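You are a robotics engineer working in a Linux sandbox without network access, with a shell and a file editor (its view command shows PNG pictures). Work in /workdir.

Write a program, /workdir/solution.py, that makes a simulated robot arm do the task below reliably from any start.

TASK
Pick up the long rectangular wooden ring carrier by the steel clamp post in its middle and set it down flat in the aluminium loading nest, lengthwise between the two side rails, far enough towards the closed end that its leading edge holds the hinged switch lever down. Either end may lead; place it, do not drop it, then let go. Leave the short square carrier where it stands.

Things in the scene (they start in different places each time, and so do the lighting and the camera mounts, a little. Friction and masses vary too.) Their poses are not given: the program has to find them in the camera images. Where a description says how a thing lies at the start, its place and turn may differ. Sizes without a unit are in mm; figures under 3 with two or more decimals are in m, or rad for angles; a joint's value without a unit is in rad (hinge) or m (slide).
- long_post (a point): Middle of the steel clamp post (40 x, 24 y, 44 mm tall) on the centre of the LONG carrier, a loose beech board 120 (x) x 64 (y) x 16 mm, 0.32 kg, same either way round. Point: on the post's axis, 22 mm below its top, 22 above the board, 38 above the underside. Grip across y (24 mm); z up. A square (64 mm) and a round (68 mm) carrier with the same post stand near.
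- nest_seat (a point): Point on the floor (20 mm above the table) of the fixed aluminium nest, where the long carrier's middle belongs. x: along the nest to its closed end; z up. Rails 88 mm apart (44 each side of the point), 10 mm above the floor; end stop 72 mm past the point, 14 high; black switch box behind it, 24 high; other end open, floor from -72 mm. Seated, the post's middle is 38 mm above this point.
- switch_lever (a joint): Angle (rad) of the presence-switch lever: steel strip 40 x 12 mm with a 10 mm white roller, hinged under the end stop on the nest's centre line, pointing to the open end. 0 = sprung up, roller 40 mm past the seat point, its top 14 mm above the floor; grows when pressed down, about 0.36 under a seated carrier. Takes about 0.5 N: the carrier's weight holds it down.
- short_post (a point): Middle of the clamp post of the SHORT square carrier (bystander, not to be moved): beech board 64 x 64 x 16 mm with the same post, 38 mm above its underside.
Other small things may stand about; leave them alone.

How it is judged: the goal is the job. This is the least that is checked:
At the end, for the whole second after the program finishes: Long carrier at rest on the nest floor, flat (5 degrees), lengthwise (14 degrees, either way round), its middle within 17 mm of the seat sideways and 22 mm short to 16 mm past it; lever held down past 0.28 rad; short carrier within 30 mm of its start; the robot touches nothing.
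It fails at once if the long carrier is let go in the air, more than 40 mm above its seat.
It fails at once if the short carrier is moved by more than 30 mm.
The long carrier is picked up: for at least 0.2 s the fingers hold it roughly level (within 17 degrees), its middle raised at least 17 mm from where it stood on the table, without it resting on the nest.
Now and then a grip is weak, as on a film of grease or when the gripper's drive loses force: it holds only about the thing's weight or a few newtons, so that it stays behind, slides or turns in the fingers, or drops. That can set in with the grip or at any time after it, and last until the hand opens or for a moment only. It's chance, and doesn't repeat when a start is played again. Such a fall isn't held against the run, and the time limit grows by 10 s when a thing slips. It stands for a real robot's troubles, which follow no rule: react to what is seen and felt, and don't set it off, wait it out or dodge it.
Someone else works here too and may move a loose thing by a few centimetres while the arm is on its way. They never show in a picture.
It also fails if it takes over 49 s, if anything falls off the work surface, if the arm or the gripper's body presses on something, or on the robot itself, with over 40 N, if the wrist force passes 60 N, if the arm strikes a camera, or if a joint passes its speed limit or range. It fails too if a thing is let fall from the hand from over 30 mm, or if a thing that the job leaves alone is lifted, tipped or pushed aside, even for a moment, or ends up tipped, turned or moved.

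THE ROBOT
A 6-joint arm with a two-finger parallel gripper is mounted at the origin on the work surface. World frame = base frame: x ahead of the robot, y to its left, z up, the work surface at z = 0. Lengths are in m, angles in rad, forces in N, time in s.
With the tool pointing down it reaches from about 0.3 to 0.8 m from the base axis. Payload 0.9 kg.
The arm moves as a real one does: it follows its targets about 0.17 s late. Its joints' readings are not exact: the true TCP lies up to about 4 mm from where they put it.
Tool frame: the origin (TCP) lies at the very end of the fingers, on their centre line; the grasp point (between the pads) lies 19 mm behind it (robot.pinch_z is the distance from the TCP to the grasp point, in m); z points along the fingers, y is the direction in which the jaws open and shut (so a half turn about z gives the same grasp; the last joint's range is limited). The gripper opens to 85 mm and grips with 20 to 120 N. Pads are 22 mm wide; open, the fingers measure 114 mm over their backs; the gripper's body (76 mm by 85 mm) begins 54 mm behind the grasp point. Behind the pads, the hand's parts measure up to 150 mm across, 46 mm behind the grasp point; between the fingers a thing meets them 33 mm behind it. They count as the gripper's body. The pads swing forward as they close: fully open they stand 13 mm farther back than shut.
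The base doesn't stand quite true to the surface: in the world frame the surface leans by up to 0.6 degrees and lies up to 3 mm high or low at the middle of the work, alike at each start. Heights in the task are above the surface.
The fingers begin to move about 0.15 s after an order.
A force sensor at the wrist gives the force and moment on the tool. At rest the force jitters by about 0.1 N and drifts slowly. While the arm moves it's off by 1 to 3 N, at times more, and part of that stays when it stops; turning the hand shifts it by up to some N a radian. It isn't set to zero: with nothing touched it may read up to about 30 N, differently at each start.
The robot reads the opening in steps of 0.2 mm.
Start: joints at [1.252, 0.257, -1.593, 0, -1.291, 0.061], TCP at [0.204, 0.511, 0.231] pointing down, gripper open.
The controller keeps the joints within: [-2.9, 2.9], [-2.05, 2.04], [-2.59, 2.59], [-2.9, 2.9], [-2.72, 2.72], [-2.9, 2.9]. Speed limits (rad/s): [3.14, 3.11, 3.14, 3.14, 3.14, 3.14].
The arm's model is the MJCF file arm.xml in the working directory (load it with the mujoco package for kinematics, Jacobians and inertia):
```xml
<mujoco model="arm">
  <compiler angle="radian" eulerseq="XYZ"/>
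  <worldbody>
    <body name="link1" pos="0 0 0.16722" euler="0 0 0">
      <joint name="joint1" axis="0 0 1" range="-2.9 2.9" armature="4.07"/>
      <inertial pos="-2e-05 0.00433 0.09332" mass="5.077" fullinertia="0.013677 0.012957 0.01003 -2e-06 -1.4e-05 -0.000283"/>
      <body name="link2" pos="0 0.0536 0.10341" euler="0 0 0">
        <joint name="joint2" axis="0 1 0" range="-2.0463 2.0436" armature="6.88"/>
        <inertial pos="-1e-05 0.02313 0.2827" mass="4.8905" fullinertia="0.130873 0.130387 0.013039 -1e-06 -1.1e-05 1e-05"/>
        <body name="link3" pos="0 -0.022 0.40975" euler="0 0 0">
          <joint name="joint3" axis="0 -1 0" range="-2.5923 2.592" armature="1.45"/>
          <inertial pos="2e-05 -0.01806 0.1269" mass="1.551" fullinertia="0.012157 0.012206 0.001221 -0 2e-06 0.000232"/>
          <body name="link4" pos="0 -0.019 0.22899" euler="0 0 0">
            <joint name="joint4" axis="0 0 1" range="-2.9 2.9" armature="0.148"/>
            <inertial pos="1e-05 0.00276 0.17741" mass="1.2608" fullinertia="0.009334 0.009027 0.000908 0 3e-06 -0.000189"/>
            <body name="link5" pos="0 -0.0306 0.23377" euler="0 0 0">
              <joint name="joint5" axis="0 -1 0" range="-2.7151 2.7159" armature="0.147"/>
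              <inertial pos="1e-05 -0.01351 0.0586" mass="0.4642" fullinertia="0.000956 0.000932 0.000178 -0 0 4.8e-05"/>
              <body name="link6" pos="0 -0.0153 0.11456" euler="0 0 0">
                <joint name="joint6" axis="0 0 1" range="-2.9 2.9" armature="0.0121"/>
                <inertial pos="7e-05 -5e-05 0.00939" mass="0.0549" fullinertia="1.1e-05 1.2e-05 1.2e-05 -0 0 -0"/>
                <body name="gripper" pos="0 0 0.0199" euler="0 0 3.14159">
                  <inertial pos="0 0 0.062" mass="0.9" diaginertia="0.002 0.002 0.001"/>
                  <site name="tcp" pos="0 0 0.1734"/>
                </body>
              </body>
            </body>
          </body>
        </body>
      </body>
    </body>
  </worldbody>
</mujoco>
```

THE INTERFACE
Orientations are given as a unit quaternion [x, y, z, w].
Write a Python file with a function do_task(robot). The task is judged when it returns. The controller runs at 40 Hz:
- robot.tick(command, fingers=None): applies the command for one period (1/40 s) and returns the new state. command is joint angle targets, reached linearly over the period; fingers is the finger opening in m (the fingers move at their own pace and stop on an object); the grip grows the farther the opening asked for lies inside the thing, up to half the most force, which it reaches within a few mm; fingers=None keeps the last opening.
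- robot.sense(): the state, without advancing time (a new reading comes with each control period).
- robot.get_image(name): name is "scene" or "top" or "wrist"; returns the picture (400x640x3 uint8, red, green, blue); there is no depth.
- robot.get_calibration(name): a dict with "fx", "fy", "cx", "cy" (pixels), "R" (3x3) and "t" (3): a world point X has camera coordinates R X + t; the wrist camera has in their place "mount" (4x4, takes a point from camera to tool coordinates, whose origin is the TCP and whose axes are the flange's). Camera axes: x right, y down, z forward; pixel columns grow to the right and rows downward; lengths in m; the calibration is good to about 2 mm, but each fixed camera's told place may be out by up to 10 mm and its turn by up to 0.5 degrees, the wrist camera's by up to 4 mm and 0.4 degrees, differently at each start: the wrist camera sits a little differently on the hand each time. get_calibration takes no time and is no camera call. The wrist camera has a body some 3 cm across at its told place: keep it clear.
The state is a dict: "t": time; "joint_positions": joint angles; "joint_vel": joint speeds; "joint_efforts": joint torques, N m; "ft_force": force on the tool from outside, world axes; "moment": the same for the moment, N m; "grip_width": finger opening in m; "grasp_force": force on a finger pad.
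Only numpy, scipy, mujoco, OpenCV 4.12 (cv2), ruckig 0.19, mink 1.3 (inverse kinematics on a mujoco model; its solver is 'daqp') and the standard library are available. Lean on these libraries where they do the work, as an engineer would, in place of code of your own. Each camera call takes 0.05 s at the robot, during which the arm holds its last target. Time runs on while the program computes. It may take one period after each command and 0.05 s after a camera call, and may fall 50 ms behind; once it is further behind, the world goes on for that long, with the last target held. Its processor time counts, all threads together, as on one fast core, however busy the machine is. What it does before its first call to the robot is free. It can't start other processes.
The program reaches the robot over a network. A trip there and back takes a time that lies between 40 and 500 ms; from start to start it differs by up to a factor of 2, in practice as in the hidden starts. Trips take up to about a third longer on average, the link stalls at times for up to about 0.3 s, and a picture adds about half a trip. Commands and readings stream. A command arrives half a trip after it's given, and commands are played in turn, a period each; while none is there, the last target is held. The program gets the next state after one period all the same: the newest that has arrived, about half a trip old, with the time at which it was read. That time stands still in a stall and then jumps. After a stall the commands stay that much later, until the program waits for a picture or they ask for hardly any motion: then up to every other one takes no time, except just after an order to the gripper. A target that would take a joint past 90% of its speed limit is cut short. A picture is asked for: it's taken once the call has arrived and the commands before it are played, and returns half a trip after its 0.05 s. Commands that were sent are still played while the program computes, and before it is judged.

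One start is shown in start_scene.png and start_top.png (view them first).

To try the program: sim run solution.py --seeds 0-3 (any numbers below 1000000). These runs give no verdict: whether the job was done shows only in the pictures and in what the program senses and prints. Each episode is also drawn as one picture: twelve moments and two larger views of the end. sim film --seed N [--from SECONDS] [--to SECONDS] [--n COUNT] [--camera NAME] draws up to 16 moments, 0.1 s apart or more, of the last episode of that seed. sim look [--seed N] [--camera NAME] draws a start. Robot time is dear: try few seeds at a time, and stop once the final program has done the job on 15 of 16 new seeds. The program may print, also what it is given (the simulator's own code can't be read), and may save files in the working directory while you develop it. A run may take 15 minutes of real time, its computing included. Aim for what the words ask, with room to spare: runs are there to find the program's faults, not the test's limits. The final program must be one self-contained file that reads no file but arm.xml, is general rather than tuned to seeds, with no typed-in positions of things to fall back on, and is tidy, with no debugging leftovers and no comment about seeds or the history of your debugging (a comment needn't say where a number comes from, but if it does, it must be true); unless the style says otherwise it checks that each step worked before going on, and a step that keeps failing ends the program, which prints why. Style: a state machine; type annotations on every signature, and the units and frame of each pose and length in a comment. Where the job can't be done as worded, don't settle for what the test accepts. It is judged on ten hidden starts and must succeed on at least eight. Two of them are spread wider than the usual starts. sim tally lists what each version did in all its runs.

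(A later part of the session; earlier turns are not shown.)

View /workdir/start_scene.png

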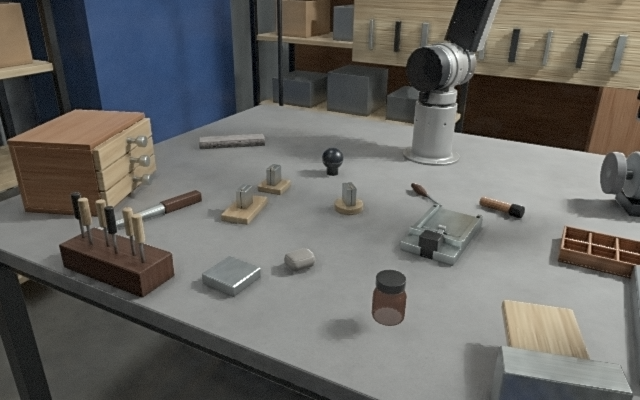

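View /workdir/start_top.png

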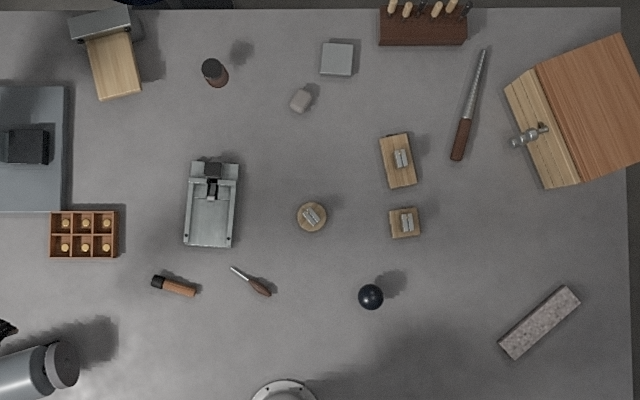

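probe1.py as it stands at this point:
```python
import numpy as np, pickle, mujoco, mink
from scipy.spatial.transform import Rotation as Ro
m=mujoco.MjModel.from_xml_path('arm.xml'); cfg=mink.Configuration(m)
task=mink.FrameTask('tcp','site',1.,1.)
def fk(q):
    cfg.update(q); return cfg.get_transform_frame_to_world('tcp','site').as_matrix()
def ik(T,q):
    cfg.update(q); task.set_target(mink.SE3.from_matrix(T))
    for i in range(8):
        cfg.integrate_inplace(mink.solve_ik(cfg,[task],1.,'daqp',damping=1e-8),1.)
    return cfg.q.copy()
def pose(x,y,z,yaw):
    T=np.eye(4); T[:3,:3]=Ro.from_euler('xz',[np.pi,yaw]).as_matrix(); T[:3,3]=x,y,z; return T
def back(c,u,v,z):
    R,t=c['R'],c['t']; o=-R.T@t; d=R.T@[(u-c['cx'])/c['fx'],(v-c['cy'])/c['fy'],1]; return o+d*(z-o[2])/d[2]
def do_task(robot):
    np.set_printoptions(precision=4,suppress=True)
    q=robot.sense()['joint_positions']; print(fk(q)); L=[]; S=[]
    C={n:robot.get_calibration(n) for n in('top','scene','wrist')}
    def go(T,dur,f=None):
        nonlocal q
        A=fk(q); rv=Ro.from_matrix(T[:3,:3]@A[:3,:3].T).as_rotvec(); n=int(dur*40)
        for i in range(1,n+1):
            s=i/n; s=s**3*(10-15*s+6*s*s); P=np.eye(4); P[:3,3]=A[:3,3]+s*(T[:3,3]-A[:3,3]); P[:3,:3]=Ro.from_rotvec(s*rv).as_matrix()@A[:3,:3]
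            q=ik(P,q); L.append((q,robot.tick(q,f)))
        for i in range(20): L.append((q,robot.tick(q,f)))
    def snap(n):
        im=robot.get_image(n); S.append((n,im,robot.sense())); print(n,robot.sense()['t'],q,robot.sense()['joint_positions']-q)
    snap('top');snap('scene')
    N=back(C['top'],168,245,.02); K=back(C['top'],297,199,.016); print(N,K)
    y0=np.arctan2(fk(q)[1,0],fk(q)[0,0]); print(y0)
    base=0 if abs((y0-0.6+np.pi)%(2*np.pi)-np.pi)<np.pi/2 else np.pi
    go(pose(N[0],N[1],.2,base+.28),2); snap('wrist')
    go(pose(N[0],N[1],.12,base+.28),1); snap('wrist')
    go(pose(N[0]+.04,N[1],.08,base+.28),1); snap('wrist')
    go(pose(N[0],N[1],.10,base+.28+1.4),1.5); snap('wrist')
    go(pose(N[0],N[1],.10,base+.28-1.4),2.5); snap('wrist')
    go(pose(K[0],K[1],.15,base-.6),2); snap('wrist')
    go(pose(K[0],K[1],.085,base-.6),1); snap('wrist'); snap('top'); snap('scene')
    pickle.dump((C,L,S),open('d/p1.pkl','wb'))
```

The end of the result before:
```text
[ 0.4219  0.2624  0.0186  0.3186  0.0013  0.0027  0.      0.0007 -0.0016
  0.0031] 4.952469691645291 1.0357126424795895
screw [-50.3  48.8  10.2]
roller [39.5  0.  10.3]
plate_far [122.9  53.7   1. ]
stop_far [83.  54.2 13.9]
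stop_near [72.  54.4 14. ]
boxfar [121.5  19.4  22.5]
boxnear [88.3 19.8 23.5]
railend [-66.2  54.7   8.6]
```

```bash
cd /workdir; cat > solution.py <<'E'
"""Pick up the long ring carrier by its post and seat it in the loading nest.

The top camera finds the carrier and the nest roughly. The wrist camera then measures the nest,
the carrier on the table and the carrier in the hand by fitting edge models, so that errors of its
mount largely cancel. The carrier is lowered until the floor is felt, and let go once seen seated.

Units are m, rad, N and s. A pose is a 4x4 matrix from a thing's frame to the frame named with it.
  world:   the robot's base frame, z up, table near z = 0.
  tool:    origin at the TCP, z along the fingers, y across the jaws, wrist camera on the +x side.
  carrier: origin in the middle of the board's underside, x along the board, z up the post.
  nest:    origin at the seat point on the floor, x towards the closed end, z up.
"""
from __future__ import annotations

import itertools
from collections import Counter
from dataclasses import dataclass
from enum import Enum, auto
from typing import Any, Callable, Sequence

import cv2
import mink
import mujoco
import numpy as np
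import ruckig
from scipy.spatial.transform import Rotation

Array = np.ndarray
cv2.setNumThreads(1)

PERIOD = 1 / 40            # s, control period
BOARD_LENGTH = 0.120       # m, along carrier x
BOARD_WIDTH = 0.064        # m, along carrier y
BOARD_TOP = 0.016          # m, carrier z
POST_WIDTH = 0.024         # m, along carrier y
POST_TOP = 0.060           # m, carrier z
NEST_FLOOR = 0.020         # m above the table

GRIP_HEIGHT = 0.026        # m, carrier z of the TCP while gripping
HOVER_HEIGHT = 0.075       # m, carrier z of the TCP for the last look before going down
VIEW_HEIGHT = 0.150        # m, world z of the TCP for looking at a thing and for travel
CARRY_HEIGHT = 0.075       # m, world z of the carried board's underside: clears the other posts
CREEP_GAP = 0.005          # m, the last stretch above a surface, covered at a creep
OVERTRAVEL = 0.006         # m, how far below the expected surface the creep may go
OPEN = 0.072               # m, finger opening around the post
SHUT = 0.012               # m, finger opening ordered to grip the post
FIRM_GRIP = 15.0           # N on a pad
TOUCH_FORCE = 5.0          # N, rise in upward force that means the carrier has landed
BUMP_FORCE = 12.0          # N, change in force that means an unplanned contact
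WRIST_RANGE = 2.7          # rad, usable range of the last joint
REACH = (0.30, 0.80)       # m from the base axis, tool pointing down
MAX_TRIES = 4              # failures of one step that end the program


# ---------------------------------------------------------------------------------------- poses

def make_pose(xyz: Sequence[float], yaw: float = 0.0, pitch: float = 0.0, roll: float = 0.0) -> Array:
    """Pose from a position (m) and z-y-x Euler angles (rad), in the caller's frame."""
    pose = np.eye(4)
    pose[:3, :3] = Rotation.from_euler("ZYX", [yaw, pitch, roll]).as_matrix()
    pose[:3, 3] = xyz
    return pose


def apply(pose: Array, points: Array) -> Array:
    """Take points (..., 3; m) from the pose's own frame to its parent frame."""
    return points @ pose[:3, :3].T + pose[:3, 3]


def at_height(pose: Array, z: float) -> Array:
    """The same world pose at world height z (m)."""
    moved = pose.copy()
    moved[2, 3] = z
    return moved


def yaw_of(pose: Array) -> float:
    """Heading (rad) of the pose's x axis in its parent frame."""
    return float(np.arctan2(pose[1, 0], pose[0, 0]))


def tilt_of(pose: Array) -> float:
    """Angle (rad) between the pose's z axis and its parent's."""
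    return float(np.arccos(np.clip(pose[2, 2], -1, 1)))


def levelled(pose: Array) -> Array:
    """The same world pose without its tilt."""
    return make_pose(pose[:3, 3], yaw_of(pose))


def wrap(angle: float) -> float:
    """The same angle (rad) within -pi..pi."""
    return (angle + np.pi) % (2 * np.pi) - np.pi


def gap(a: Array, b: Array) -> tuple[float, float]:
    """Distance (m) and angle (rad) between two poses given in one frame."""
    delta = np.linalg.inv(a) @ b
    return float(np.linalg.norm(delta[:3, 3])), float(Rotation.from_matrix(delta[:3, :3]).magnitude())


HALF_TURN = make_pose((0, 0, 0), yaw=np.pi)    # swaps a carrier's ends
POINT_DOWN = make_pose((0, 0, 0), roll=np.pi)  # tool in the frame of a thing right below it


def tool_over(thing: Array, height: float) -> Array:
    """World pose of the tool pointing at a thing (world pose) from a height (m) on its z axis."""
    return thing @ make_pose((0, 0, height)) @ POINT_DOWN


# --------------------------------------------------------------------------------------- vision

@dataclass(frozen=True)
class Box:
    """A block of a model, and which of its edges show in a picture."""
    low: tuple[float, float, float]   # m, model frame
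    high: tuple[float, float, float]  # m, model frame
    edges: str = "none"               # "outline", "rim" (around the top face) or "none"
    sign: int = 0                     # +1: the block is brighter than around it, -1: darker, 0: either


CARRIER_MODEL = (
    Box((-BOARD_LENGTH / 2, -BOARD_WIDTH / 2, 0), (BOARD_LENGTH / 2, BOARD_WIDTH / 2, BOARD_TOP), "outline", +1),
    Box((-0.020, -POST_WIDTH / 2, BOARD_TOP), (0.020, POST_WIDTH / 2, POST_TOP), "rim", -1),
)
NEST_MODEL = (
    Box((-0.072, -0.054, -NEST_FLOOR), (0.123, 0.054, 0), "rim"),  # plate
    Box((-0.066, 0.044, 0), (0.072, 0.054, 0.010), "rim"),         # rails
    Box((-0.066, -0.054, 0), (0.072, -0.044, 0.010), "rim"),
    Box((0.072, 0.014, 0), (0.083, 0.054, 0.014), "rim"),          # halves of the end stop
    Box((0.072, -0.054, 0), (0.083, -0.014, 0.014), "rim"),
    Box((0.088, -0.020, 0), (0.122, 0.020, 0.024), "outline", -1),  # switch box
)
SWITCH_BOX = NEST_MODEL[-1]

# How far a fit may stray from its guess: x, y, z (m) and turns about them (rad), model frame.
ON_TABLE = np.array([0.02, 0.02, 0.001, 0.001, 0.001, 0.2])
LEVEL = np.array([0.02, 0.02, 0.01, 0.001, 0.001, 0.2])
FREE = np.array([0.02, 0.02, 0.02, 0.15, 0.15, 0.2])
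IN_HAND = np.array([0.02, 0.005, 0.02, 0.005, 0.2, 0.03])


@dataclass
class Fit:
    pose: Array     # model in the world
    quality: float  # share of the model's visible edges that the picture confirms


class View:
    """A picture and the place it was taken from."""

    def __init__(self, image: Array, lens: dict[str, Any], camera: Array,
                 hand: tuple[Array, float] | None = None) -> None:
        """camera: pose in the world. hand: the tool's world pose and opening (m), if it is in view."""
        self.camera, self.hand = camera, hand
        self.focal = np.array([lens["fx"], lens["fy"]])   # pixels
        self.centre = np.array([lens["cx"], lens["cy"]])  # pixels
        rgb = cv2.GaussianBlur(image.astype(np.float32), (0, 0), 0.8)
        self.shade = np.log(rgb.mean(axis=2) + 15)
        warmth = (rgb[..., 0] - rgb[..., 2]) / (rgb[..., 0] + rgb[..., 2] + 20)
        table = np.clip(np.median(warmth[::4, ::4]), -0.06, 0.06)
        self.wood = np.clip((warmth - table) / 0.22, 0, 1).astype(np.float32)  # 0 grey, 1 beech

    def project(self, points: Array) -> Array:
        """Pixels of world points (m)."""
        local = apply(np.linalg.inv(self.camera), points)
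        return local[..., :2] / np.maximum(local[..., 2:], 1e-3) * self.focal + self.centre

    def hidden_by(self, boxes: Sequence[Box], pose: Array, points: Array) -> Array:
        """Which world points (m) lie behind the boxes of a model at a world pose."""
        inverse = np.linalg.inv(pose)
        eye = apply(inverse, self.camera[:3, 3])
        ray = apply(inverse, points) - eye + 1e-12
        hidden = np.zeros(points.shape[:-1], bool)
        for box in boxes:
            a, b = (np.add(box.low, 2e-4) - eye) / ray, (np.subtract(box.high, 2e-4) - eye) / ray
            enter, leave = np.minimum(a, b).max(axis=-1), np.maximum(a, b).min(axis=-1)
            hidden |= (enter < leave) & (enter < 1) & (leave > 0)
        return hidden

    def sees(self, points: Array) -> Array:
        """Which world points (m) are in the picture and not behind the fingers."""
        pixels = self.project(points)
        seen = np.all((pixels > 4) & (pixels < np.array(self.shade.shape[::-1]) - 5), axis=-1)
        if self.hand is not None:
            tool, opening = self.hand
            inner = opening / 2 - 0.003  # m, tool y
            fingers = [Box((-0.014, inner, -0.2), (0.014, inner + 0.025, 0.001)),
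                       Box((-0.014, -inner - 0.025, -0.2), (0.014, -inner, 0.001)),
                       Box((-0.022, inner, -0.2), (0.022, 0.08, -0.035)),
                       Box((-0.022, -0.08, -0.2), (0.022, -inner, -0.035))]
            seen &= ~self.hidden_by(fingers, tool, points)
        return seen

    def sample(self, layer: Array, pixels: Array) -> Array:
        """Values of a picture layer at a 2D array of pixels."""
        return cv2.remap(layer, pixels.astype(np.float32), None, cv2.INTER_LINEAR, borderMode=cv2.BORDER_REPLICATE)


class Plan:
    """A square, level grid in the world, to resample pictures on. Rows run along y, columns along x."""
    CELL = 0.003  # m

    def __init__(self, middle: Sequence[float], half_size: float, z: float) -> None:
        """middle: world x, y (m). half_size: m. z: world height (m)."""
        steps = np.arange(-half_size, half_size, self.CELL)
        x, y = np.meshgrid(middle[0] + steps, middle[1] + steps)
        self.points = np.dstack([x, y, np.full_like(x, z)])  # m, world

    def resample(self, view: View, layer: Array) -> Array:
        return view.sample(layer, view.project(self.points))

    def gradient(self, view: View) -> Array:
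        """Brightness gradient per cell as a complex number (x + iy)."""
        shade = self.resample(view, view.shade)
        return (cv2.Sobel(shade, -1, 1, 0) + 1j * cv2.Sobel(shade, -1, 0, 1)) / 8 * view.sees(self.points)

    def best_matches(self, layers: Array, template: Callable[[Array, Array, float], Array],
                     radius: float, yaws: Array, count: int) -> list[Array]:
        """World poses at which a template, drawn within a radius (m), best matches the layers."""
        cells = round(radius / self.CELL)
        x, y = np.meshgrid(*[np.arange(-cells, cells + 1) * self.CELL] * 2)
        layers = cv2.copyMakeBorder(layers.astype(np.float32), *[cells] * 4, cv2.BORDER_CONSTANT)
        scores = []
        for yaw in yaws:
            c, s = np.cos(yaw), np.sin(yaw)
            kernel = template(c * x + s * y, c * y - s * x, yaw).astype(np.float32)
            scores.append(cv2.matchTemplate(layers, kernel, cv2.TM_CCORR))
        best, turn = np.max(scores, axis=0), np.argmax(scores, axis=0)
        poses = []
        for _ in range(count):
            cell = np.unravel_index(best.argmax(), best.shape)
            poses.append(make_pose(self.points[cell], yaws[turn[cell]]))
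            best[np.linalg.norm(self.points - self.points[cell], axis=-1) < 0.03] = -np.inf
        return poses


def beyond(box: Box, x: Array, y: Array) -> tuple[Array, Array]:
    """How far (m) model-frame points lie outside a box along x and along y; negative inside."""
    return np.maximum(box.low[0] - x, x - box.high[0]), np.maximum(box.low[1] - y, y - box.high[1])


def carrier_template(x: Array, y: Array, yaw: float) -> Array:
    """Wood on the board and none around it, at carrier-frame x, y (m)."""
    board, post = (np.maximum(*beyond(box, x, y)) for box in CARRIER_MODEL)
    inside, around = (board < 0) & (post > 0.008), (board > 0.002) & (board < 0.016)
    return inside / inside.sum() - around / around.sum()


def nest_template(x: Array, y: Array, yaw: float) -> Array:
    """Edge directions (doubled angle) and the dark switch box, at nest-frame x, y (m)."""
    across, along = np.zeros(x.shape, bool), np.zeros(x.shape, bool)
    for box in NEST_MODEL:
        dx, dy = beyond(box, x, y)
        across |= (np.abs(dx) < 0.003) & (dy < 0)
        along |= (np.abs(dy) < 0.003) & (dx < 0)
    edges = across / across.sum() - along / along.sum()
    dark = np.maximum(*beyond(SWITCH_BOX, x, y)) < 0
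    plate = (np.maximum(*beyond(NEST_MODEL[0], x, y)) < 0) & ~dark
    return np.dstack([edges * np.cos(2 * yaw), edges * np.sin(2 * yaw),
                      0.5 * (plate / plate.sum() - dark / dark.sum())])


def edge_samples(model: Sequence[Box], eye: Array) -> tuple[Array, Array, Array, Array]:
    """Points on the edges that show from eye (m, model frame), each with its edge's direction,
    the middle of its box and that box's sign."""
    rows = []
    for box in model:
        ends = np.array([box.low, box.high])
        faces_eye = np.array([eye < ends[0], eye > ends[1]])
        for (axis, a, b), i, j in itertools.product([(0, 1, 2), (1, 0, 2), (2, 0, 1)], (0, 1), (0, 1)):
            on_rim, on_outline = b == 2 and j == 1, faces_eye[i, a] != faces_eye[j, b]
            if not (on_rim if box.edges == "rim" else on_outline):
                continue
            length = ends[1, axis] - ends[0, axis]
            count = max(1, round(length / 0.006))
            for k in range(count):
                point = np.empty(3)
                point[[axis, a, b]] = ends[0, axis] + length * (k + 0.5) / count, ends[i, a], ends[j, b]
                middle = ends.mean(axis=0)
                middle[2] = ends[1, 2] if box.edges == "rim" else middle[2]
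                rows.append((point, np.eye(3)[axis], middle, box.sign))
    return tuple(np.array(column) for column in zip(*rows))


def fit_edges(view: View, layer: Array, contrast: float, model: Sequence[Box], guess: Array,
              freedom: Array) -> Fit:
    """Move a model from a guessed world pose until its edges lie on those of a picture layer.

    contrast is the least slope per pixel that counts as an edge."""
    pose, strayed = guess.copy(), np.zeros(6)
    scale = view.focal[0] / np.linalg.norm(view.camera[:3, 3] - guess[:3, 3])  # pixels per m
    quality = 0.0
    for search in (0.009, 0.006, 0.004, 0.003, 0.002, 0.002):  # m, to either side of an edge
        points, directions, middles, signs = edge_samples(model, apply(np.linalg.inv(pose), view.camera[:3, 3]))
        world = apply(pose, points)
        shown = view.sees(world) & ~view.hidden_by(model, pose, world)
        if shown.sum() < 15:
            return Fit(pose, 0.0)
        points, directions, middles, signs = points[shown], directions[shown], middles[shown], signs[shown]
        pixels = view.project(apply(pose, points))
        tangent = view.project(apply(pose, points + 0.002 * directions)) - pixels
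        inward = tangent[:, ::-1] * [1, -1] / np.linalg.norm(tangent, axis=1, keepdims=True)
        inward *= np.sign(np.sum(inward * (view.project(apply(pose, middles)) - pixels), axis=1, keepdims=True))

        # The steepest nearby step across each edge, at offsets in pixels.
        reach = max(2.5, search * scale)
        offsets = np.arange(-reach, reach + 0.01, 0.25)
        lines = pixels[:, None] + offsets[:, None] * inward[:, None]
        profile = np.mean([view.sample(layer, lines + k * tangent[:, None]) for k in (-1, 0, 1)], axis=0)
        slope = cv2.blur(np.gradient(profile, offsets, axis=1), (5, 1))
        slope = np.where(signs[:, None] == 0, np.abs(slope), slope * signs[:, None])
        peak = np.argmax(slope * (1 - 0.5 * (offsets / reach) ** 2), axis=1)
        found = (slope[np.arange(len(peak)), peak] > contrast) & (peak > 0) & (peak < len(offsets) - 1)
        miss = offsets[peak]

        # A robust linear step, in the model's frame.
        motions = [np.tile(axis, (len(points), 1)) for axis in np.eye(3)] + [np.cross(axis, points) for axis in np.eye(3)]
        jacobian = np.column_stack([np.sum((view.project(apply(pose, points + 1e-4 * m)) - pixels) * inward, axis=1)
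                                    for m in motions]) / 1e-4
        step = np.zeros(6)
        for _ in range(6):
            weight = found / (1 + ((miss - jacobian @ step) / (reach / 3)) ** 2)
            step = np.linalg.solve(jacobian.T @ (weight[:, None] * jacobian) + np.diag(freedom ** -2),
                                   jacobian.T @ (weight * miss) - strayed / freedom ** 2)
        strayed += step
        pose = pose @ make_pose(step[:3], *step[:2:-1])
        quality = float(np.mean(found & (np.abs(miss - jacobian @ step) < max(1.0, 0.001 * scale))))
    return Fit(pose, quality)


def fit_carrier(view: View, guesses: Sequence[Array], freedom: Array) -> Fit:
    """The best fit of the long carrier from a list of world poses; a convincing one ends the search."""
    best = Fit(guesses[0], 0.0)
    for guess in guesses:
        fit = fit_edges(view, view.wood, 0.04, CARRIER_MODEL, guess, freedom)
        best = fit if fit.quality > best.quality else best
        if best.quality > 0.85:
            break
    return best


def search_carrier(view: View, middle: Sequence[float], half_size: float, z: float, count: int) -> list[Array]:
    """Rough world poses of the long carrier near world x, y (m), if it stands at world height z (m)."""
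    plan = Plan(middle, half_size, z + BOARD_TOP)
    wood = (np.minimum(1.5 * plan.resample(view, view.wood), 1) - 0.5) * view.sees(plan.points)
    matches = plan.best_matches(wood, carrier_template, 0.09, np.radians(np.arange(0, 180, 6)), count)
    return [at_height(pose, z) for pose in matches]


def find_nest(view: View, middle: Sequence[float], half_size: float, yaws: Array, freedom: Array) -> Fit:
    """The nest near world x, y (m), searched at the given headings (rad)."""
    plan = Plan(middle, half_size, NEST_FLOOR + 0.010)
    gradient = plan.gradient(view)
    edges = gradient ** 2 / (np.abs(gradient) ** 2 + 0.04 ** 2)
    shade = plan.resample(view, view.shade)
    light = np.clip((shade - np.median(view.shade[::4, ::4])) / 0.6, -1, 0) * view.sees(plan.points)
    matches = plan.best_matches(np.dstack([edges.real, edges.imag, light]), nest_template, 0.138, yaws, 1)
    return fit_edges(view, view.shade, 0.015, NEST_MODEL, at_height(matches[0], NEST_FLOOR), freedom)


def find_clutter(view: View, plan: Plan, carrier: Array, nest: Array) -> Array:
    """World x, y (m) on the outlines of all things but the carrier and the nest (world poses)."""
    points = plan.points[np.abs(plan.gradient(view)) > 0.06]
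    for pose, box in ((carrier, CARRIER_MODEL[0]), (nest, NEST_MODEL[0])):
        local = apply(np.linalg.inv(pose), points)
        points = points[np.maximum(*beyond(box, local[:, 0], local[:, 1])) > 0.025]
    return points[:, :2]


def clear_waypoint(start: Array, goal: Array, clutter: Array) -> Array:
    """A waypoint for a short route from start to goal over bare table (all world x, y in m)."""
    side = (goal - start)[::-1] * [1, -1]
    others = KDTree(clutter)

    def cost(via: Array) -> float:
        route = np.vstack([np.linspace(start, via, 15), np.linspace(via, goal, 15)])
        strides = np.linalg.norm(np.diff(route, axis=0), axis=1)
        crowding = np.clip(1 - others.query(route[1:])[0] / 0.09, 0, 1) ** 2
        in_reach = REACH[0] + 0.03 < np.linalg.norm(via) < REACH[1] - 0.05
        return float(strides @ (1 + 12 * crowding)) + (0.0 if in_reach else 10.0)

    return min((start + along * (goal - start) + out * side
                for along in (0.2, 0.35, 0.5, 0.65) for out in np.linspace(-0.35, 0.35, 11)), key=cost)


# --------------------------------------------------------------------------------------- motion

@dataclass(frozen=True)
class Pace:
    speed: float         # m/s
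    acceleration: float  # m/s^2
    turn_rate: float     # rad/s


TRAVEL = Pace(0.35, 0.9, 1.4)
CARRY = Pace(0.22, 0.5, 0.9)
APPROACH = Pace(0.07, 0.4, 0.5)
CREEP = Pace(0.004, 0.2, 0.1)


class Arm:
    """Cartesian moves, the fingers and the cameras."""

    def __init__(self, robot: Any) -> None:
        self.robot = robot
        self.kinematics = mink.Configuration(mujoco.MjModel.from_xml_path("arm.xml"))
        self.tcp_task = mink.FrameTask("tcp", "site", position_cost=1.0, orientation_cost=1.0)
        self.state = robot.sense()
        self.joints = np.array(self.state["joint_positions"])  # rad, last targets
        self.target = self.forward(self.joints)                # last ordered tool pose, world
        self.opening = OPEN                                    # m, last ordered

    def forward(self, joints: Array) -> Array:
        """World pose of the tool at joint angles (rad)."""
        self.kinematics.update(joints)
        return self.kinematics.get_transform_frame_to_world("tcp", "site").as_matrix()

    def measured(self) -> Array:
        """World pose of the tool by the newest reading."""
        return self.forward(self.state["joint_positions"])

    def force(self) -> Array:
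        """Newest wrist force (N, world axes), with its unknown offset."""
        return np.array(self.state["ft_force"])

    def holds_post(self) -> bool:
        return abs(self.state["grip_width"] - POST_WIDTH) < 0.004

    def tick(self) -> None:
        self.state = self.robot.tick(self.joints, self.opening)

    def step_to(self, tool: Array) -> None:
        """Order a nearby tool pose (world) for one period."""
        self.kinematics.update(self.joints)
        self.tcp_task.set_target(mink.SE3.from_matrix(tool))
        for _ in range(2):
            velocity = mink.solve_ik(self.kinematics, [self.tcp_task], 1.0, "daqp", damping=1e-6)
            self.kinematics.integrate_inplace(velocity, 1.0)
        self.joints, self.target = self.kinematics.q.copy(), tool
        self.tick()

    def wait_for(self, condition: Callable[[], bool], timeout: float) -> bool:
        """Hold still until the condition is met, for at most timeout (s)."""
        for _ in range(round(timeout / PERIOD)):
            if condition():
                return True
            self.tick()
        return condition()

    def at_rest(self) -> bool:
        return bool(np.abs(self.state["joint_positions"] - self.joints).max() < 0.002
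                    and np.abs(self.state["joint_vel"]).max() < 0.02)

    def settle(self) -> None:
        self.wait_for(self.at_rest, 1.5)

    def wrist_angle(self, tool: Array) -> float:
        """Roughly the last joint's angle (rad) at a downward tool pose (world)."""
        return wrap(np.arctan2(tool[1, 3], tool[0, 3]) - yaw_of(tool))

    def coordinates(self, tool: Array) -> list[float]:
        """World x, y, z (m), yaw, pitch, roll (rad) of a tool pose; yaw never crosses the wrist's stop."""
        _, pitch, roll = Rotation.from_matrix((tool @ POINT_DOWN)[:3, :3]).as_euler("ZYX")
        return [*tool[:3, 3], np.arctan2(tool[1, 3], tool[0, 3]) - self.wrist_angle(tool), pitch, roll]

    def move(self, route: Sequence[Array], pace: Pace, stop: Callable[[], bool] = lambda: False) -> bool:
        """Move the tool through world poses, rounding the corners. Brakes and returns False on stop()."""
        generator, plan, output = ruckig.Ruckig(6, PERIOD), ruckig.InputParameter(6), ruckig.OutputParameter(6)
        plan.current_position = self.coordinates(self.target)
        plan.max_velocity = [pace.speed] * 3 + [pace.turn_rate] * 3
        plan.max_acceleration = [pace.acceleration] * 3 + [3.0] * 3
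        plan.max_jerk = [10 * limit for limit in plan.max_acceleration]
        plan.synchronization = ruckig.Synchronization.Phase
        stopped = False
        for index, tool in enumerate(route):
            plan.target_position = self.coordinates(tool)
            while True:
                if not stopped and stop():
                    stopped, plan.control_interface = True, ruckig.ControlInterface.Velocity
                result = generator.update(plan, output)
                output.pass_to_input(plan)
                self.step_to(make_pose(output.new_position[:3], *output.new_position[3:]) @ POINT_DOWN)
                at_corner = index < len(route) - 1 and output.trajectory.duration - output.time < 0.4
                if result != ruckig.Result.Working or (at_corner and not stopped):
                    break
            if stopped:
                return False
        return True

    def bump_guard(self) -> Callable[[], bool]:
        """A test for an unplanned contact from now on."""
        before = self.force()
        return lambda: bool(np.linalg.norm(self.force() - before) > BUMP_FORCE)

    def open(self) -> bool:
        self.opening = OPEN
        return self.wait_for(lambda: self.state["grip_width"] > OPEN - 0.012, 2.5)

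    def grip(self) -> bool:
        """Shut the fingers; True if they hold the post firmly."""
        self.opening = SHUT
        self.wait_for(lambda: self.state["grip_width"] < POST_WIDTH + 0.004, 2.5)
        firm = self.wait_for(lambda: self.state["grasp_force"] > FIRM_GRIP, 0.6)
        for _ in range(4):
            self.tick()
        return firm and self.holds_post()

    def look_top(self) -> View:
        lens = self.robot.get_calibration("top")
        world_to_camera = np.eye(4)
        world_to_camera[:3, :3], world_to_camera[:3, 3] = lens["R"], lens["t"]
        return View(self.robot.get_image("top"), lens, np.linalg.inv(world_to_camera))

    def look_wrist(self) -> View:
        """A wrist picture with the arm at rest."""
        for _ in range(10):
            self.tick()
        image = self.robot.get_image("wrist")
        self.state = self.robot.sense()
        if not self.at_rest():
            self.settle()
            image = self.robot.get_image("wrist")
            self.state = self.robot.sense()
        lens, tool = self.robot.get_calibration("wrist"), self.measured()
        return View(image, lens, tool @ lens["mount"], (tool, self.state["grip_width"]))


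# -------------------------------------------------------------------------------- state machine

class State(Enum):
    SURVEY = auto()
    MEASURE_NEST = auto()
    LOCATE = auto()
    APPROACH = auto()
    GRASP = auto()
    LIFT = auto()
    PUT_BACK = auto()
    CARRY = auto()
    ALIGN = auto()
    SET_DOWN = auto()
    RELEASE = auto()
    DONE = auto()


class StepFailed(Exception):
    """A step's check failed; the job goes on in the given state."""

    def __init__(self, reason: str, resume: State) -> None:
        super().__init__(reason)
        self.resume = resume


class Job:
    """Each state is the method of the same name. It returns the next state or raises StepFailed."""
    GOOD_CARRIER = 0.6  # least fit quality believed
    GOOD_NEST = 0.45

    def __init__(self, robot: Any) -> None:
        self.arm = Arm(robot)
        self.parked = self.arm.target      # tool in the world, out of the top camera's way
        self.carrier = np.eye(4)           # carrier in the world, as last seen lying
        self.held = np.eye(4)              # carrier in the tool frame, as last seen
        self.nest = np.eye(4)              # nest in the world
        self.nest_measured = False
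        self.clutter = np.empty((0, 2))    # m, world x, y of other things

    def run(self) -> None:
        state, failures = State.SURVEY, Counter()
        while state is not State.DONE:
            try:
                state = getattr(self, state.name.lower())()
            except StepFailed as failure:
                failures[state] += 1
                print(f"{self.arm.state['t']:.1f} s, {state.name}: {failure}")
                if failures[state] >= MAX_TRIES:
                    print(f"Giving up: {state.name} failed {MAX_TRIES} times.")
                    return
                state = failure.resume
        print(f"{self.arm.state['t']:.1f} s: the long carrier is seated in the nest.")

    # Helpers

    def travel(self, tool: Array) -> None:
        """Take the empty hand up, across and down to a world pose."""
        here = self.arm.target
        z = max(here[2, 3], tool[2, 3], VIEW_HEIGHT)  # m, world
        route = [at_height(here, z), at_height(tool, z), tool]
        self.arm.move(route, TRAVEL)

    def seat(self) -> Array:
        """World pose for the carrier in the nest, the way round that suits the wrist."""
        return min((self.nest, self.nest @ HALF_TURN), key=lambda pose: abs(self.arm.wrist_angle(pose)))

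    def handy_way_round(self, carrier: Array) -> Array:
        """The carrier's world pose with its ends named so that the wrist has least to turn."""
        usable = [pose for pose in (carrier, carrier @ HALF_TURN) if abs(self.arm.wrist_angle(pose)) < WRIST_RANGE]
        return min(usable, key=lambda pose: abs(wrap(yaw_of(pose) - yaw_of(self.arm.target))))

    def is_seated(self, carrier: Array) -> bool:
        """Whether a carrier (world pose) lies flat between the rails and well over the lever's roller."""
        local = np.linalg.inv(self.nest) @ carrier  # nest frame
        x, y, z = local[:3, 3]
        return bool(-0.012 < x < 0.012 and abs(y) < 0.011 and abs(z) < 0.005
                    and abs(local[1, 0]) < np.sin(np.radians(8)) and tilt_of(local) < np.radians(4))

    def see_carrier(self) -> Array:
        """World pose of the loose carrier in a new wrist picture; it may have moved or be leaning."""
        view = self.arm.look_wrist()
        fit = fit_carrier(view, [self.carrier], FREE)
        if fit.quality < 0.8:
            rough = [pose for z in (0.0, NEST_FLOOR + 0.005)
                     for pose in search_carrier(view, self.carrier[:2, 3], 0.18, z, 1)]
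            leans = [(0, 0), (0.2, 0), (-0.2, 0), (0, 0.25), (0, -0.25)]  # rad, pitch and roll
            again = fit_carrier(view, [pose @ make_pose((0, 0, 0), 0, *lean) for lean in leans for pose in rough], FREE)
            fit = max(fit, again, key=lambda option: option.quality)
        if fit.quality < self.GOOD_CARRIER:
            raise StepFailed("the wrist camera does not see the long carrier upright", State.SURVEY)
        if tilt_of(fit.pose) < np.radians(3):
            fit = fit_carrier(view, [levelled(fit.pose)], LEVEL)
        return self.handy_way_round(fit.pose)

    def see_held(self) -> Array | None:
        """Tool-frame pose of the carrier in the fingers, from a new wrist picture; None if unclear."""
        view = self.arm.look_wrist()
        self.check_grip()
        tool = self.arm.measured()
        slips = [make_pose((0, 0, slide - 0.015), pitch=turn) @ make_pose((0, 0, 0.015))  # tool frame
                 for turn in (0, 0.2, -0.2, 0.4, -0.4) for slide in (0, 0.012, 0.024, -0.010)]
        fit = fit_carrier(view, [tool @ slip @ self.held for slip in slips], IN_HAND)
        return np.linalg.inv(tool) @ fit.pose if fit.quality >= self.GOOD_CARRIER else None

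    def check_grip(self) -> None:
        """If the fingers have lost the post, open them and have the carrier looked for again."""
        if self.arm.state["grip_width"] < POST_WIDTH - 0.004:
            self.arm.opening = OPEN
            self.carrier = at_height(levelled(self.arm.measured() @ self.held), 0.0)
            raise StepFailed("the carrier slipped out of the fingers", State.LOCATE)

    def move_held(self, route: Sequence[Array], pace: Pace, stop: Callable[[], bool] = lambda: False) -> bool:
        """Move the held carrier through world poses; False if stop() cut the move short."""
        def lost() -> bool:
            return self.arm.state["grip_width"] < POST_WIDTH - 0.004

        arrived = self.arm.move([pose @ np.linalg.inv(self.held) for pose in route], pace, lambda: lost() or stop())
        self.check_grip()
        return arrived

    def lower_onto(self, rest: Array) -> None:
        """Lower the held carrier towards a world pose until something bears it."""
        z = rest[2, 3]  # m, world
        if self.move_held([at_height(rest, z + CREEP_GAP)], APPROACH, self.arm.bump_guard()):
            self.arm.settle()
            hanging = self.arm.force()[2]
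            if self.move_held([at_height(rest, z - OVERTRAVEL)], CREEP,
                              lambda: self.arm.force()[2] - hanging > TOUCH_FORCE):
                return
        # The orders ran ahead of the readings: go back to where the contact was felt.
        self.arm.move([at_height(self.arm.target, self.arm.measured()[2, 3])], APPROACH)

    def back_off(self) -> None:
        """Draw the open hand back along the fingers, clear of the post."""
        self.arm.move([self.arm.target @ make_pose((0, 0, GRIP_HEIGHT - HOVER_HEIGHT))], CARRY)

    # States

    def survey(self) -> State:
        """Find the carrier, the nest and the other things in the top camera's picture."""
        if gap(self.arm.target, self.parked)[0] > 0.01:
            self.travel(self.parked)
            self.arm.settle()
        view = self.arm.look_top()
        middle, half_size = (0.5, 0.0), 0.56  # m, world: a square over the arm's reach
        if not self.nest_measured:
            nest = find_nest(view, middle, half_size, np.radians(np.arange(0, 360, 6)), ON_TABLE)
            if nest.quality < self.GOOD_NEST:
                raise StepFailed("the top camera does not see the nest", State.SURVEY)
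            self.nest = nest.pose
        carrier = fit_carrier(view, search_carrier(view, middle, half_size, 0.0, 3), ON_TABLE)
        if carrier.quality < self.GOOD_CARRIER or np.linalg.norm(carrier.pose[:2, 3]) > REACH[1]:
            raise StepFailed("the top camera does not see the long carrier within reach", State.SURVEY)
        self.carrier = carrier.pose
        self.clutter = find_clutter(view, Plan(middle, half_size, BOARD_TOP), self.carrier, self.nest)
        return State.LOCATE if self.nest_measured else State.MEASURE_NEST

    def measure_nest(self) -> State:
        """Measure the nest with the wrist camera, the hand turned as it will be for placing."""
        over_plate = make_pose(apply(self.nest, np.array([0.025, 0, 0])), yaw_of(self.seat()))  # world
        self.travel(at_height(over_plate, VIEW_HEIGHT) @ POINT_DOWN)
        yaws = yaw_of(self.nest) + np.radians(np.arange(-9, 10, 3))
        nest = find_nest(self.arm.look_wrist(), self.nest[:2, 3], 0.16, yaws, LEVEL)
        if nest.quality < self.GOOD_NEST or gap(nest.pose, self.nest)[0] > 0.04:
            raise StepFailed("the wrist camera does not confirm the nest", State.SURVEY)
        self.nest, self.nest_measured = levelled(nest.pose), True
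        return State.LOCATE

    def locate(self) -> State:
        """Look for the carrier from well above where it is thought to be."""
        self.travel(at_height(levelled(self.handy_way_round(self.carrier)), VIEW_HEIGHT) @ POINT_DOWN)
        self.carrier = self.see_carrier()
        return State.APPROACH

    def approach(self) -> State:
        """Bring the open fingers just above the post, and see that it is still right under them."""
        self.arm.move([tool_over(self.carrier, HOVER_HEIGHT)], TRAVEL)
        expected, self.carrier = self.carrier, self.see_carrier()
        distance, angle = gap(expected, self.carrier)
        if distance > 0.008 or angle > 0.12:
            raise StepFailed("the carrier has moved", State.APPROACH)
        return State.GRASP

    def grasp(self) -> State:
        """Go down around the post, check that it stands between the pads, and grip it."""
        clear = self.arm.move([tool_over(self.carrier, GRIP_HEIGHT)], APPROACH, self.arm.bump_guard())
        if not clear:
            self.back_off()
            raise StepFailed("the fingers bumped into something", State.LOCATE)
        fit = fit_carrier(self.arm.look_wrist(), [self.carrier], FREE)
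        if fit.quality < self.GOOD_CARRIER or gap(fit.pose, self.carrier)[0] > 0.006:
            self.back_off()
            raise StepFailed("the post is not between the pads", State.LOCATE)
        self.held = np.linalg.inv(self.arm.measured()) @ self.carrier
        if not self.arm.grip():
            self.arm.open()
            self.back_off()
            raise StepFailed("no firm grip on the post", State.APPROACH)
        return State.LIFT

    def lift(self) -> State:
        """Lift straight up, and see that the carrier came along without sliding or turning."""
        self.move_held([at_height(self.carrier, CARRY_HEIGHT)], CARRY)
        gripped, seen = self.held, self.see_held()
        if seen is None:
            raise StepFailed("the carrier is not where it should be in the hand", State.PUT_BACK)
        self.held = seen
        distance, angle = gap(gripped, seen)
        if distance > 0.008 or angle > 0.2:
            raise StepFailed("the carrier is sliding in the fingers", State.PUT_BACK)
        return State.CARRY

    def put_back(self) -> State:
        """Stand the carrier back where it was picked up, to grip it afresh."""
        self.lower_onto(self.carrier)
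        if not self.arm.open():
            raise StepFailed("the fingers do not open", State.PUT_BACK)
        self.back_off()
        return State.APPROACH

    def carry(self) -> State:
        """Carry it level to above the seat, keeping over bare table where possible."""
        start, goal = self.arm.target @ self.held, at_height(self.seat(), CARRY_HEIGHT)  # world
        route = [goal]
        if gap(start, goal)[0] > 0.15:
            via = clear_waypoint(start[:2, 3], goal[:2, 3], self.clutter)
            share = np.linalg.norm(via - start[:2, 3]) / gap(start, goal)[0]
            turn = wrap(yaw_of(goal) - yaw_of(start))
            route.insert(0, make_pose((*via, CARRY_HEIGHT), yaw_of(start) + min(share, 1) * turn))
        self.move_held(route, CARRY)
        return State.ALIGN

    def align(self) -> State:
        """See how the carrier now sits in the hand, and bring it level over the seat."""
        seen = self.see_held()
        if seen is None:
            raise StepFailed("cannot make out the carrier in the hand", State.ALIGN)
        (distance, angle), self.held = gap(self.held, seen), seen
        if distance > 0.003 or angle > 0.05:
            self.move_held([at_height(self.seat(), NEST_FLOOR + 0.035)], APPROACH, self.arm.bump_guard())
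        return State.SET_DOWN

    def set_down(self) -> State:
        """Lower it onto the nest floor, and see that it is seated before letting go."""
        self.lower_onto(self.seat())
        seen = self.see_held()
        if seen is not None:
            self.held = seen
        self.carrier = self.arm.measured() @ self.held
        if not self.is_seated(self.carrier):
            self.move_held([at_height(self.carrier, NEST_FLOOR + 0.035)], APPROACH)
            raise StepFailed("the carrier is not flat on the seat", State.ALIGN)
        return State.RELEASE

    def release(self) -> State:
        """Let go, draw back, and see that the carrier has stayed seated."""
        if not self.arm.open():
            raise StepFailed("the fingers do not open", State.RELEASE)
        self.arm.move([self.arm.target @ make_pose((0, 0, -0.075))], CARRY)
        self.carrier = self.see_carrier()
        if not self.is_seated(self.carrier):
            raise StepFailed("the carrier did not stay seated", State.APPROACH)
        return State.DONE


def do_task(robot: Any) -> None:
    Job(robot).run()
E
sed -i 's/^from scipy.spatial.transform import Rotation/from scipy.spatial import KDTree\n&/' solution.py
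cat > viz.py <<'E'
import cv2,numpy as np, solution as s
def draw(img,view,model,pose,col=(0,255,0),k=2):
    p,*_=s.edge_samples(model,s.apply(np.linalg.inv(pose),view.camera[:3,3])); w=s.apply(pose,p)
    ok=view.sees(w)&~view.hidden_by(model,pose,w)
    for u in view.project(w[ok]): cv2.circle(img,tuple(np.round((u+.5)*k-.5).astype(int)),1,col,-1)
def big(im,k=2): return cv2.resize(im[...,::-1].copy(),None,fx=k,fy=k,interpolation=cv2.INTER_CUBIC)
def d(p): return np.r_[p[:3,3]*1e3,np.degrees(s.Rotation.from_matrix(p[:3,:3]).as_euler('ZYX'))].round(1)
E
cat > t1.py <<'E'
import pickle,time,cv2,numpy as np, solution as s
from viz import *
from probe1 import fk
np.set_printoptions(suppress=True)
C,L,S=pickle.load(open('d/p1.pkl','rb'))
c=C['top'];W=np.eye(4);W[:3,:3]=c['R'];W[:3,3]=c['t']
out=[]
for im in [S[0][1]]+[cv2.imread(f'pics/look_{i}.png')[...,::-1] for i in range(2,7)]:
    v=s.View(im,c,np.linalg.inv(W)); t=time.process_time()
    n=s.find_nest(v,(.5,0),.56,np.radians(np.arange(0,360,6)),s.ON_TABLE); t1=time.process_time()
    G=s.search_carrier(v,(.5,0),.56,0,3); t2=time.process_time(); k=s.fit_carrier(v,G,s.ON_TABLE);t3=time.process_time()
    print(d(n.pose),round(n.quality,2),d(k.pose),[round(s.fit_carrier(v,[g],s.ON_TABLE).quality,2) for g in G],np.round([t1-t,t2-t1,t3-t2],2))
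    o=big(im,1);draw(o,v,s.NEST_MODEL,n.pose,k=1);draw(o,v,s.CARRIER_MODEL,k.pose,k=1)
    cl=s.find_clutter(v,s.Plan((.5,0),.56,.016),k.pose,n.pose)
    for u in v.project(np.c_[cl,np.full(len(cl),.016)]).astype(int): o[u[1],u[0]]=(0,0,255)
    via=s.clear_waypoint(k.pose[:2,3],n.pose[:2,3],cl)
    cv2.polylines(o,[v.project(np.array([k.pose[:3,3],[*via,0],n.pose[:3,3]])).astype('i4')],False,(255,255,0))
    out.append(o)
    if len(out)==1: N,K=n.pose,k.pose
cv2.imwrite('m.png',np.vstack([np.hstack(out[k:k+2]) for k in (0,2,4)]))
out=[]
for i in range(2,9):
    T=fk(S[i][2]['joint_positions']); v=s.View(S[i][1],C['wrist'],T@C['wrist']['mount'],(T,.085)); o=big(S[i][1])
    if i<7: f=s.find_nest(v,N[:2,3],.16,s.yaw_of(N)+np.radians(np.arange(-9,10,3)),s.LEVEL); draw(o,v,s.NEST_MODEL,f.pose)
    else: f=s.fit_carrier(v,[K],s.FREE); draw(o,v,s.CARRIER_MODEL,f.pose)
    print(i,d(f.pose),f.quality); out.append(o[:,250:900])
cv2.imwrite('m2.png',np.vstack([np.hstack([out[0],out[2]]),np.hstack([out[4],out[6]])]))
E
python t1.py
```

View /workdir/m.png

View /workdir/m2.png

```text
[413.6 273.6  19.9  17.9  -0.    0. ] 0.92 [517.8 -22.8   0.3 144.9  -0.    0. ] [0.61, 0.46, 0.29] [1.77 0.11 0.04]
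[491.6 213.6  20.4 -18.4  -0.    0. ] 0.86 [668.2 -54.6   0.3  20.6  -0.    0. ] [0.63, 0.36, 0.34] [1.36 0.11 0.04]
[468.5 231.3  19.6   1.1  -0.    0. ] 0.91 [ 570.3 -357.4    0.2   11.9    0.    -0. ] [0.64, 0.36, 0.31] [1.41 0.11 0.04]
[569.4 246.9  19.5 -19.2   0.   -0. ] 0.88 [ 479.4 -120.3    0.3  116.6   -0.    -0. ] [0.63, 0.4, 0.38] [1.36 0.11 0.04]
[484.8 307.1  20.9  -9.   -0.    0. ] 0.92 [ 620.  -135.     0.2   31.3   -0.     0. ] [0.79, 0.4, 0.25] [1.37 0.1  0.04]
[480.4 310.2  20.4  -6.4  -0.    0. ] 0.91 [ 624.4 -153.5    0.3  153.4    0.     0. ] [0.66, 0.36, 0.3] [1.34 0.1  0.04]
2 [420.3 264.3  19.1  18.4  -0.   -0. ] 0.8755980861244019
3 [420.2 264.6  18.5  18.4  -0.1  -0. ] 0.8908045977011494
4 [420.2 264.3  18.1  18.5  -0.1   0. ] 0.8947368421052632
5 [420.1 260.6  17.8  18.7  -0.   -0.1] 0.8241206030150754
6 [424.5 265.3  17.6  18.5  -0.    0. ] 0.8840579710144928
7 [519.7 -30.3  -6.4 147.2  17.3   1.3] 0.6555555555555556
8 [522.  -30.8  -3.5 146.2   1.3   1. ] 0.5777777777777777
```

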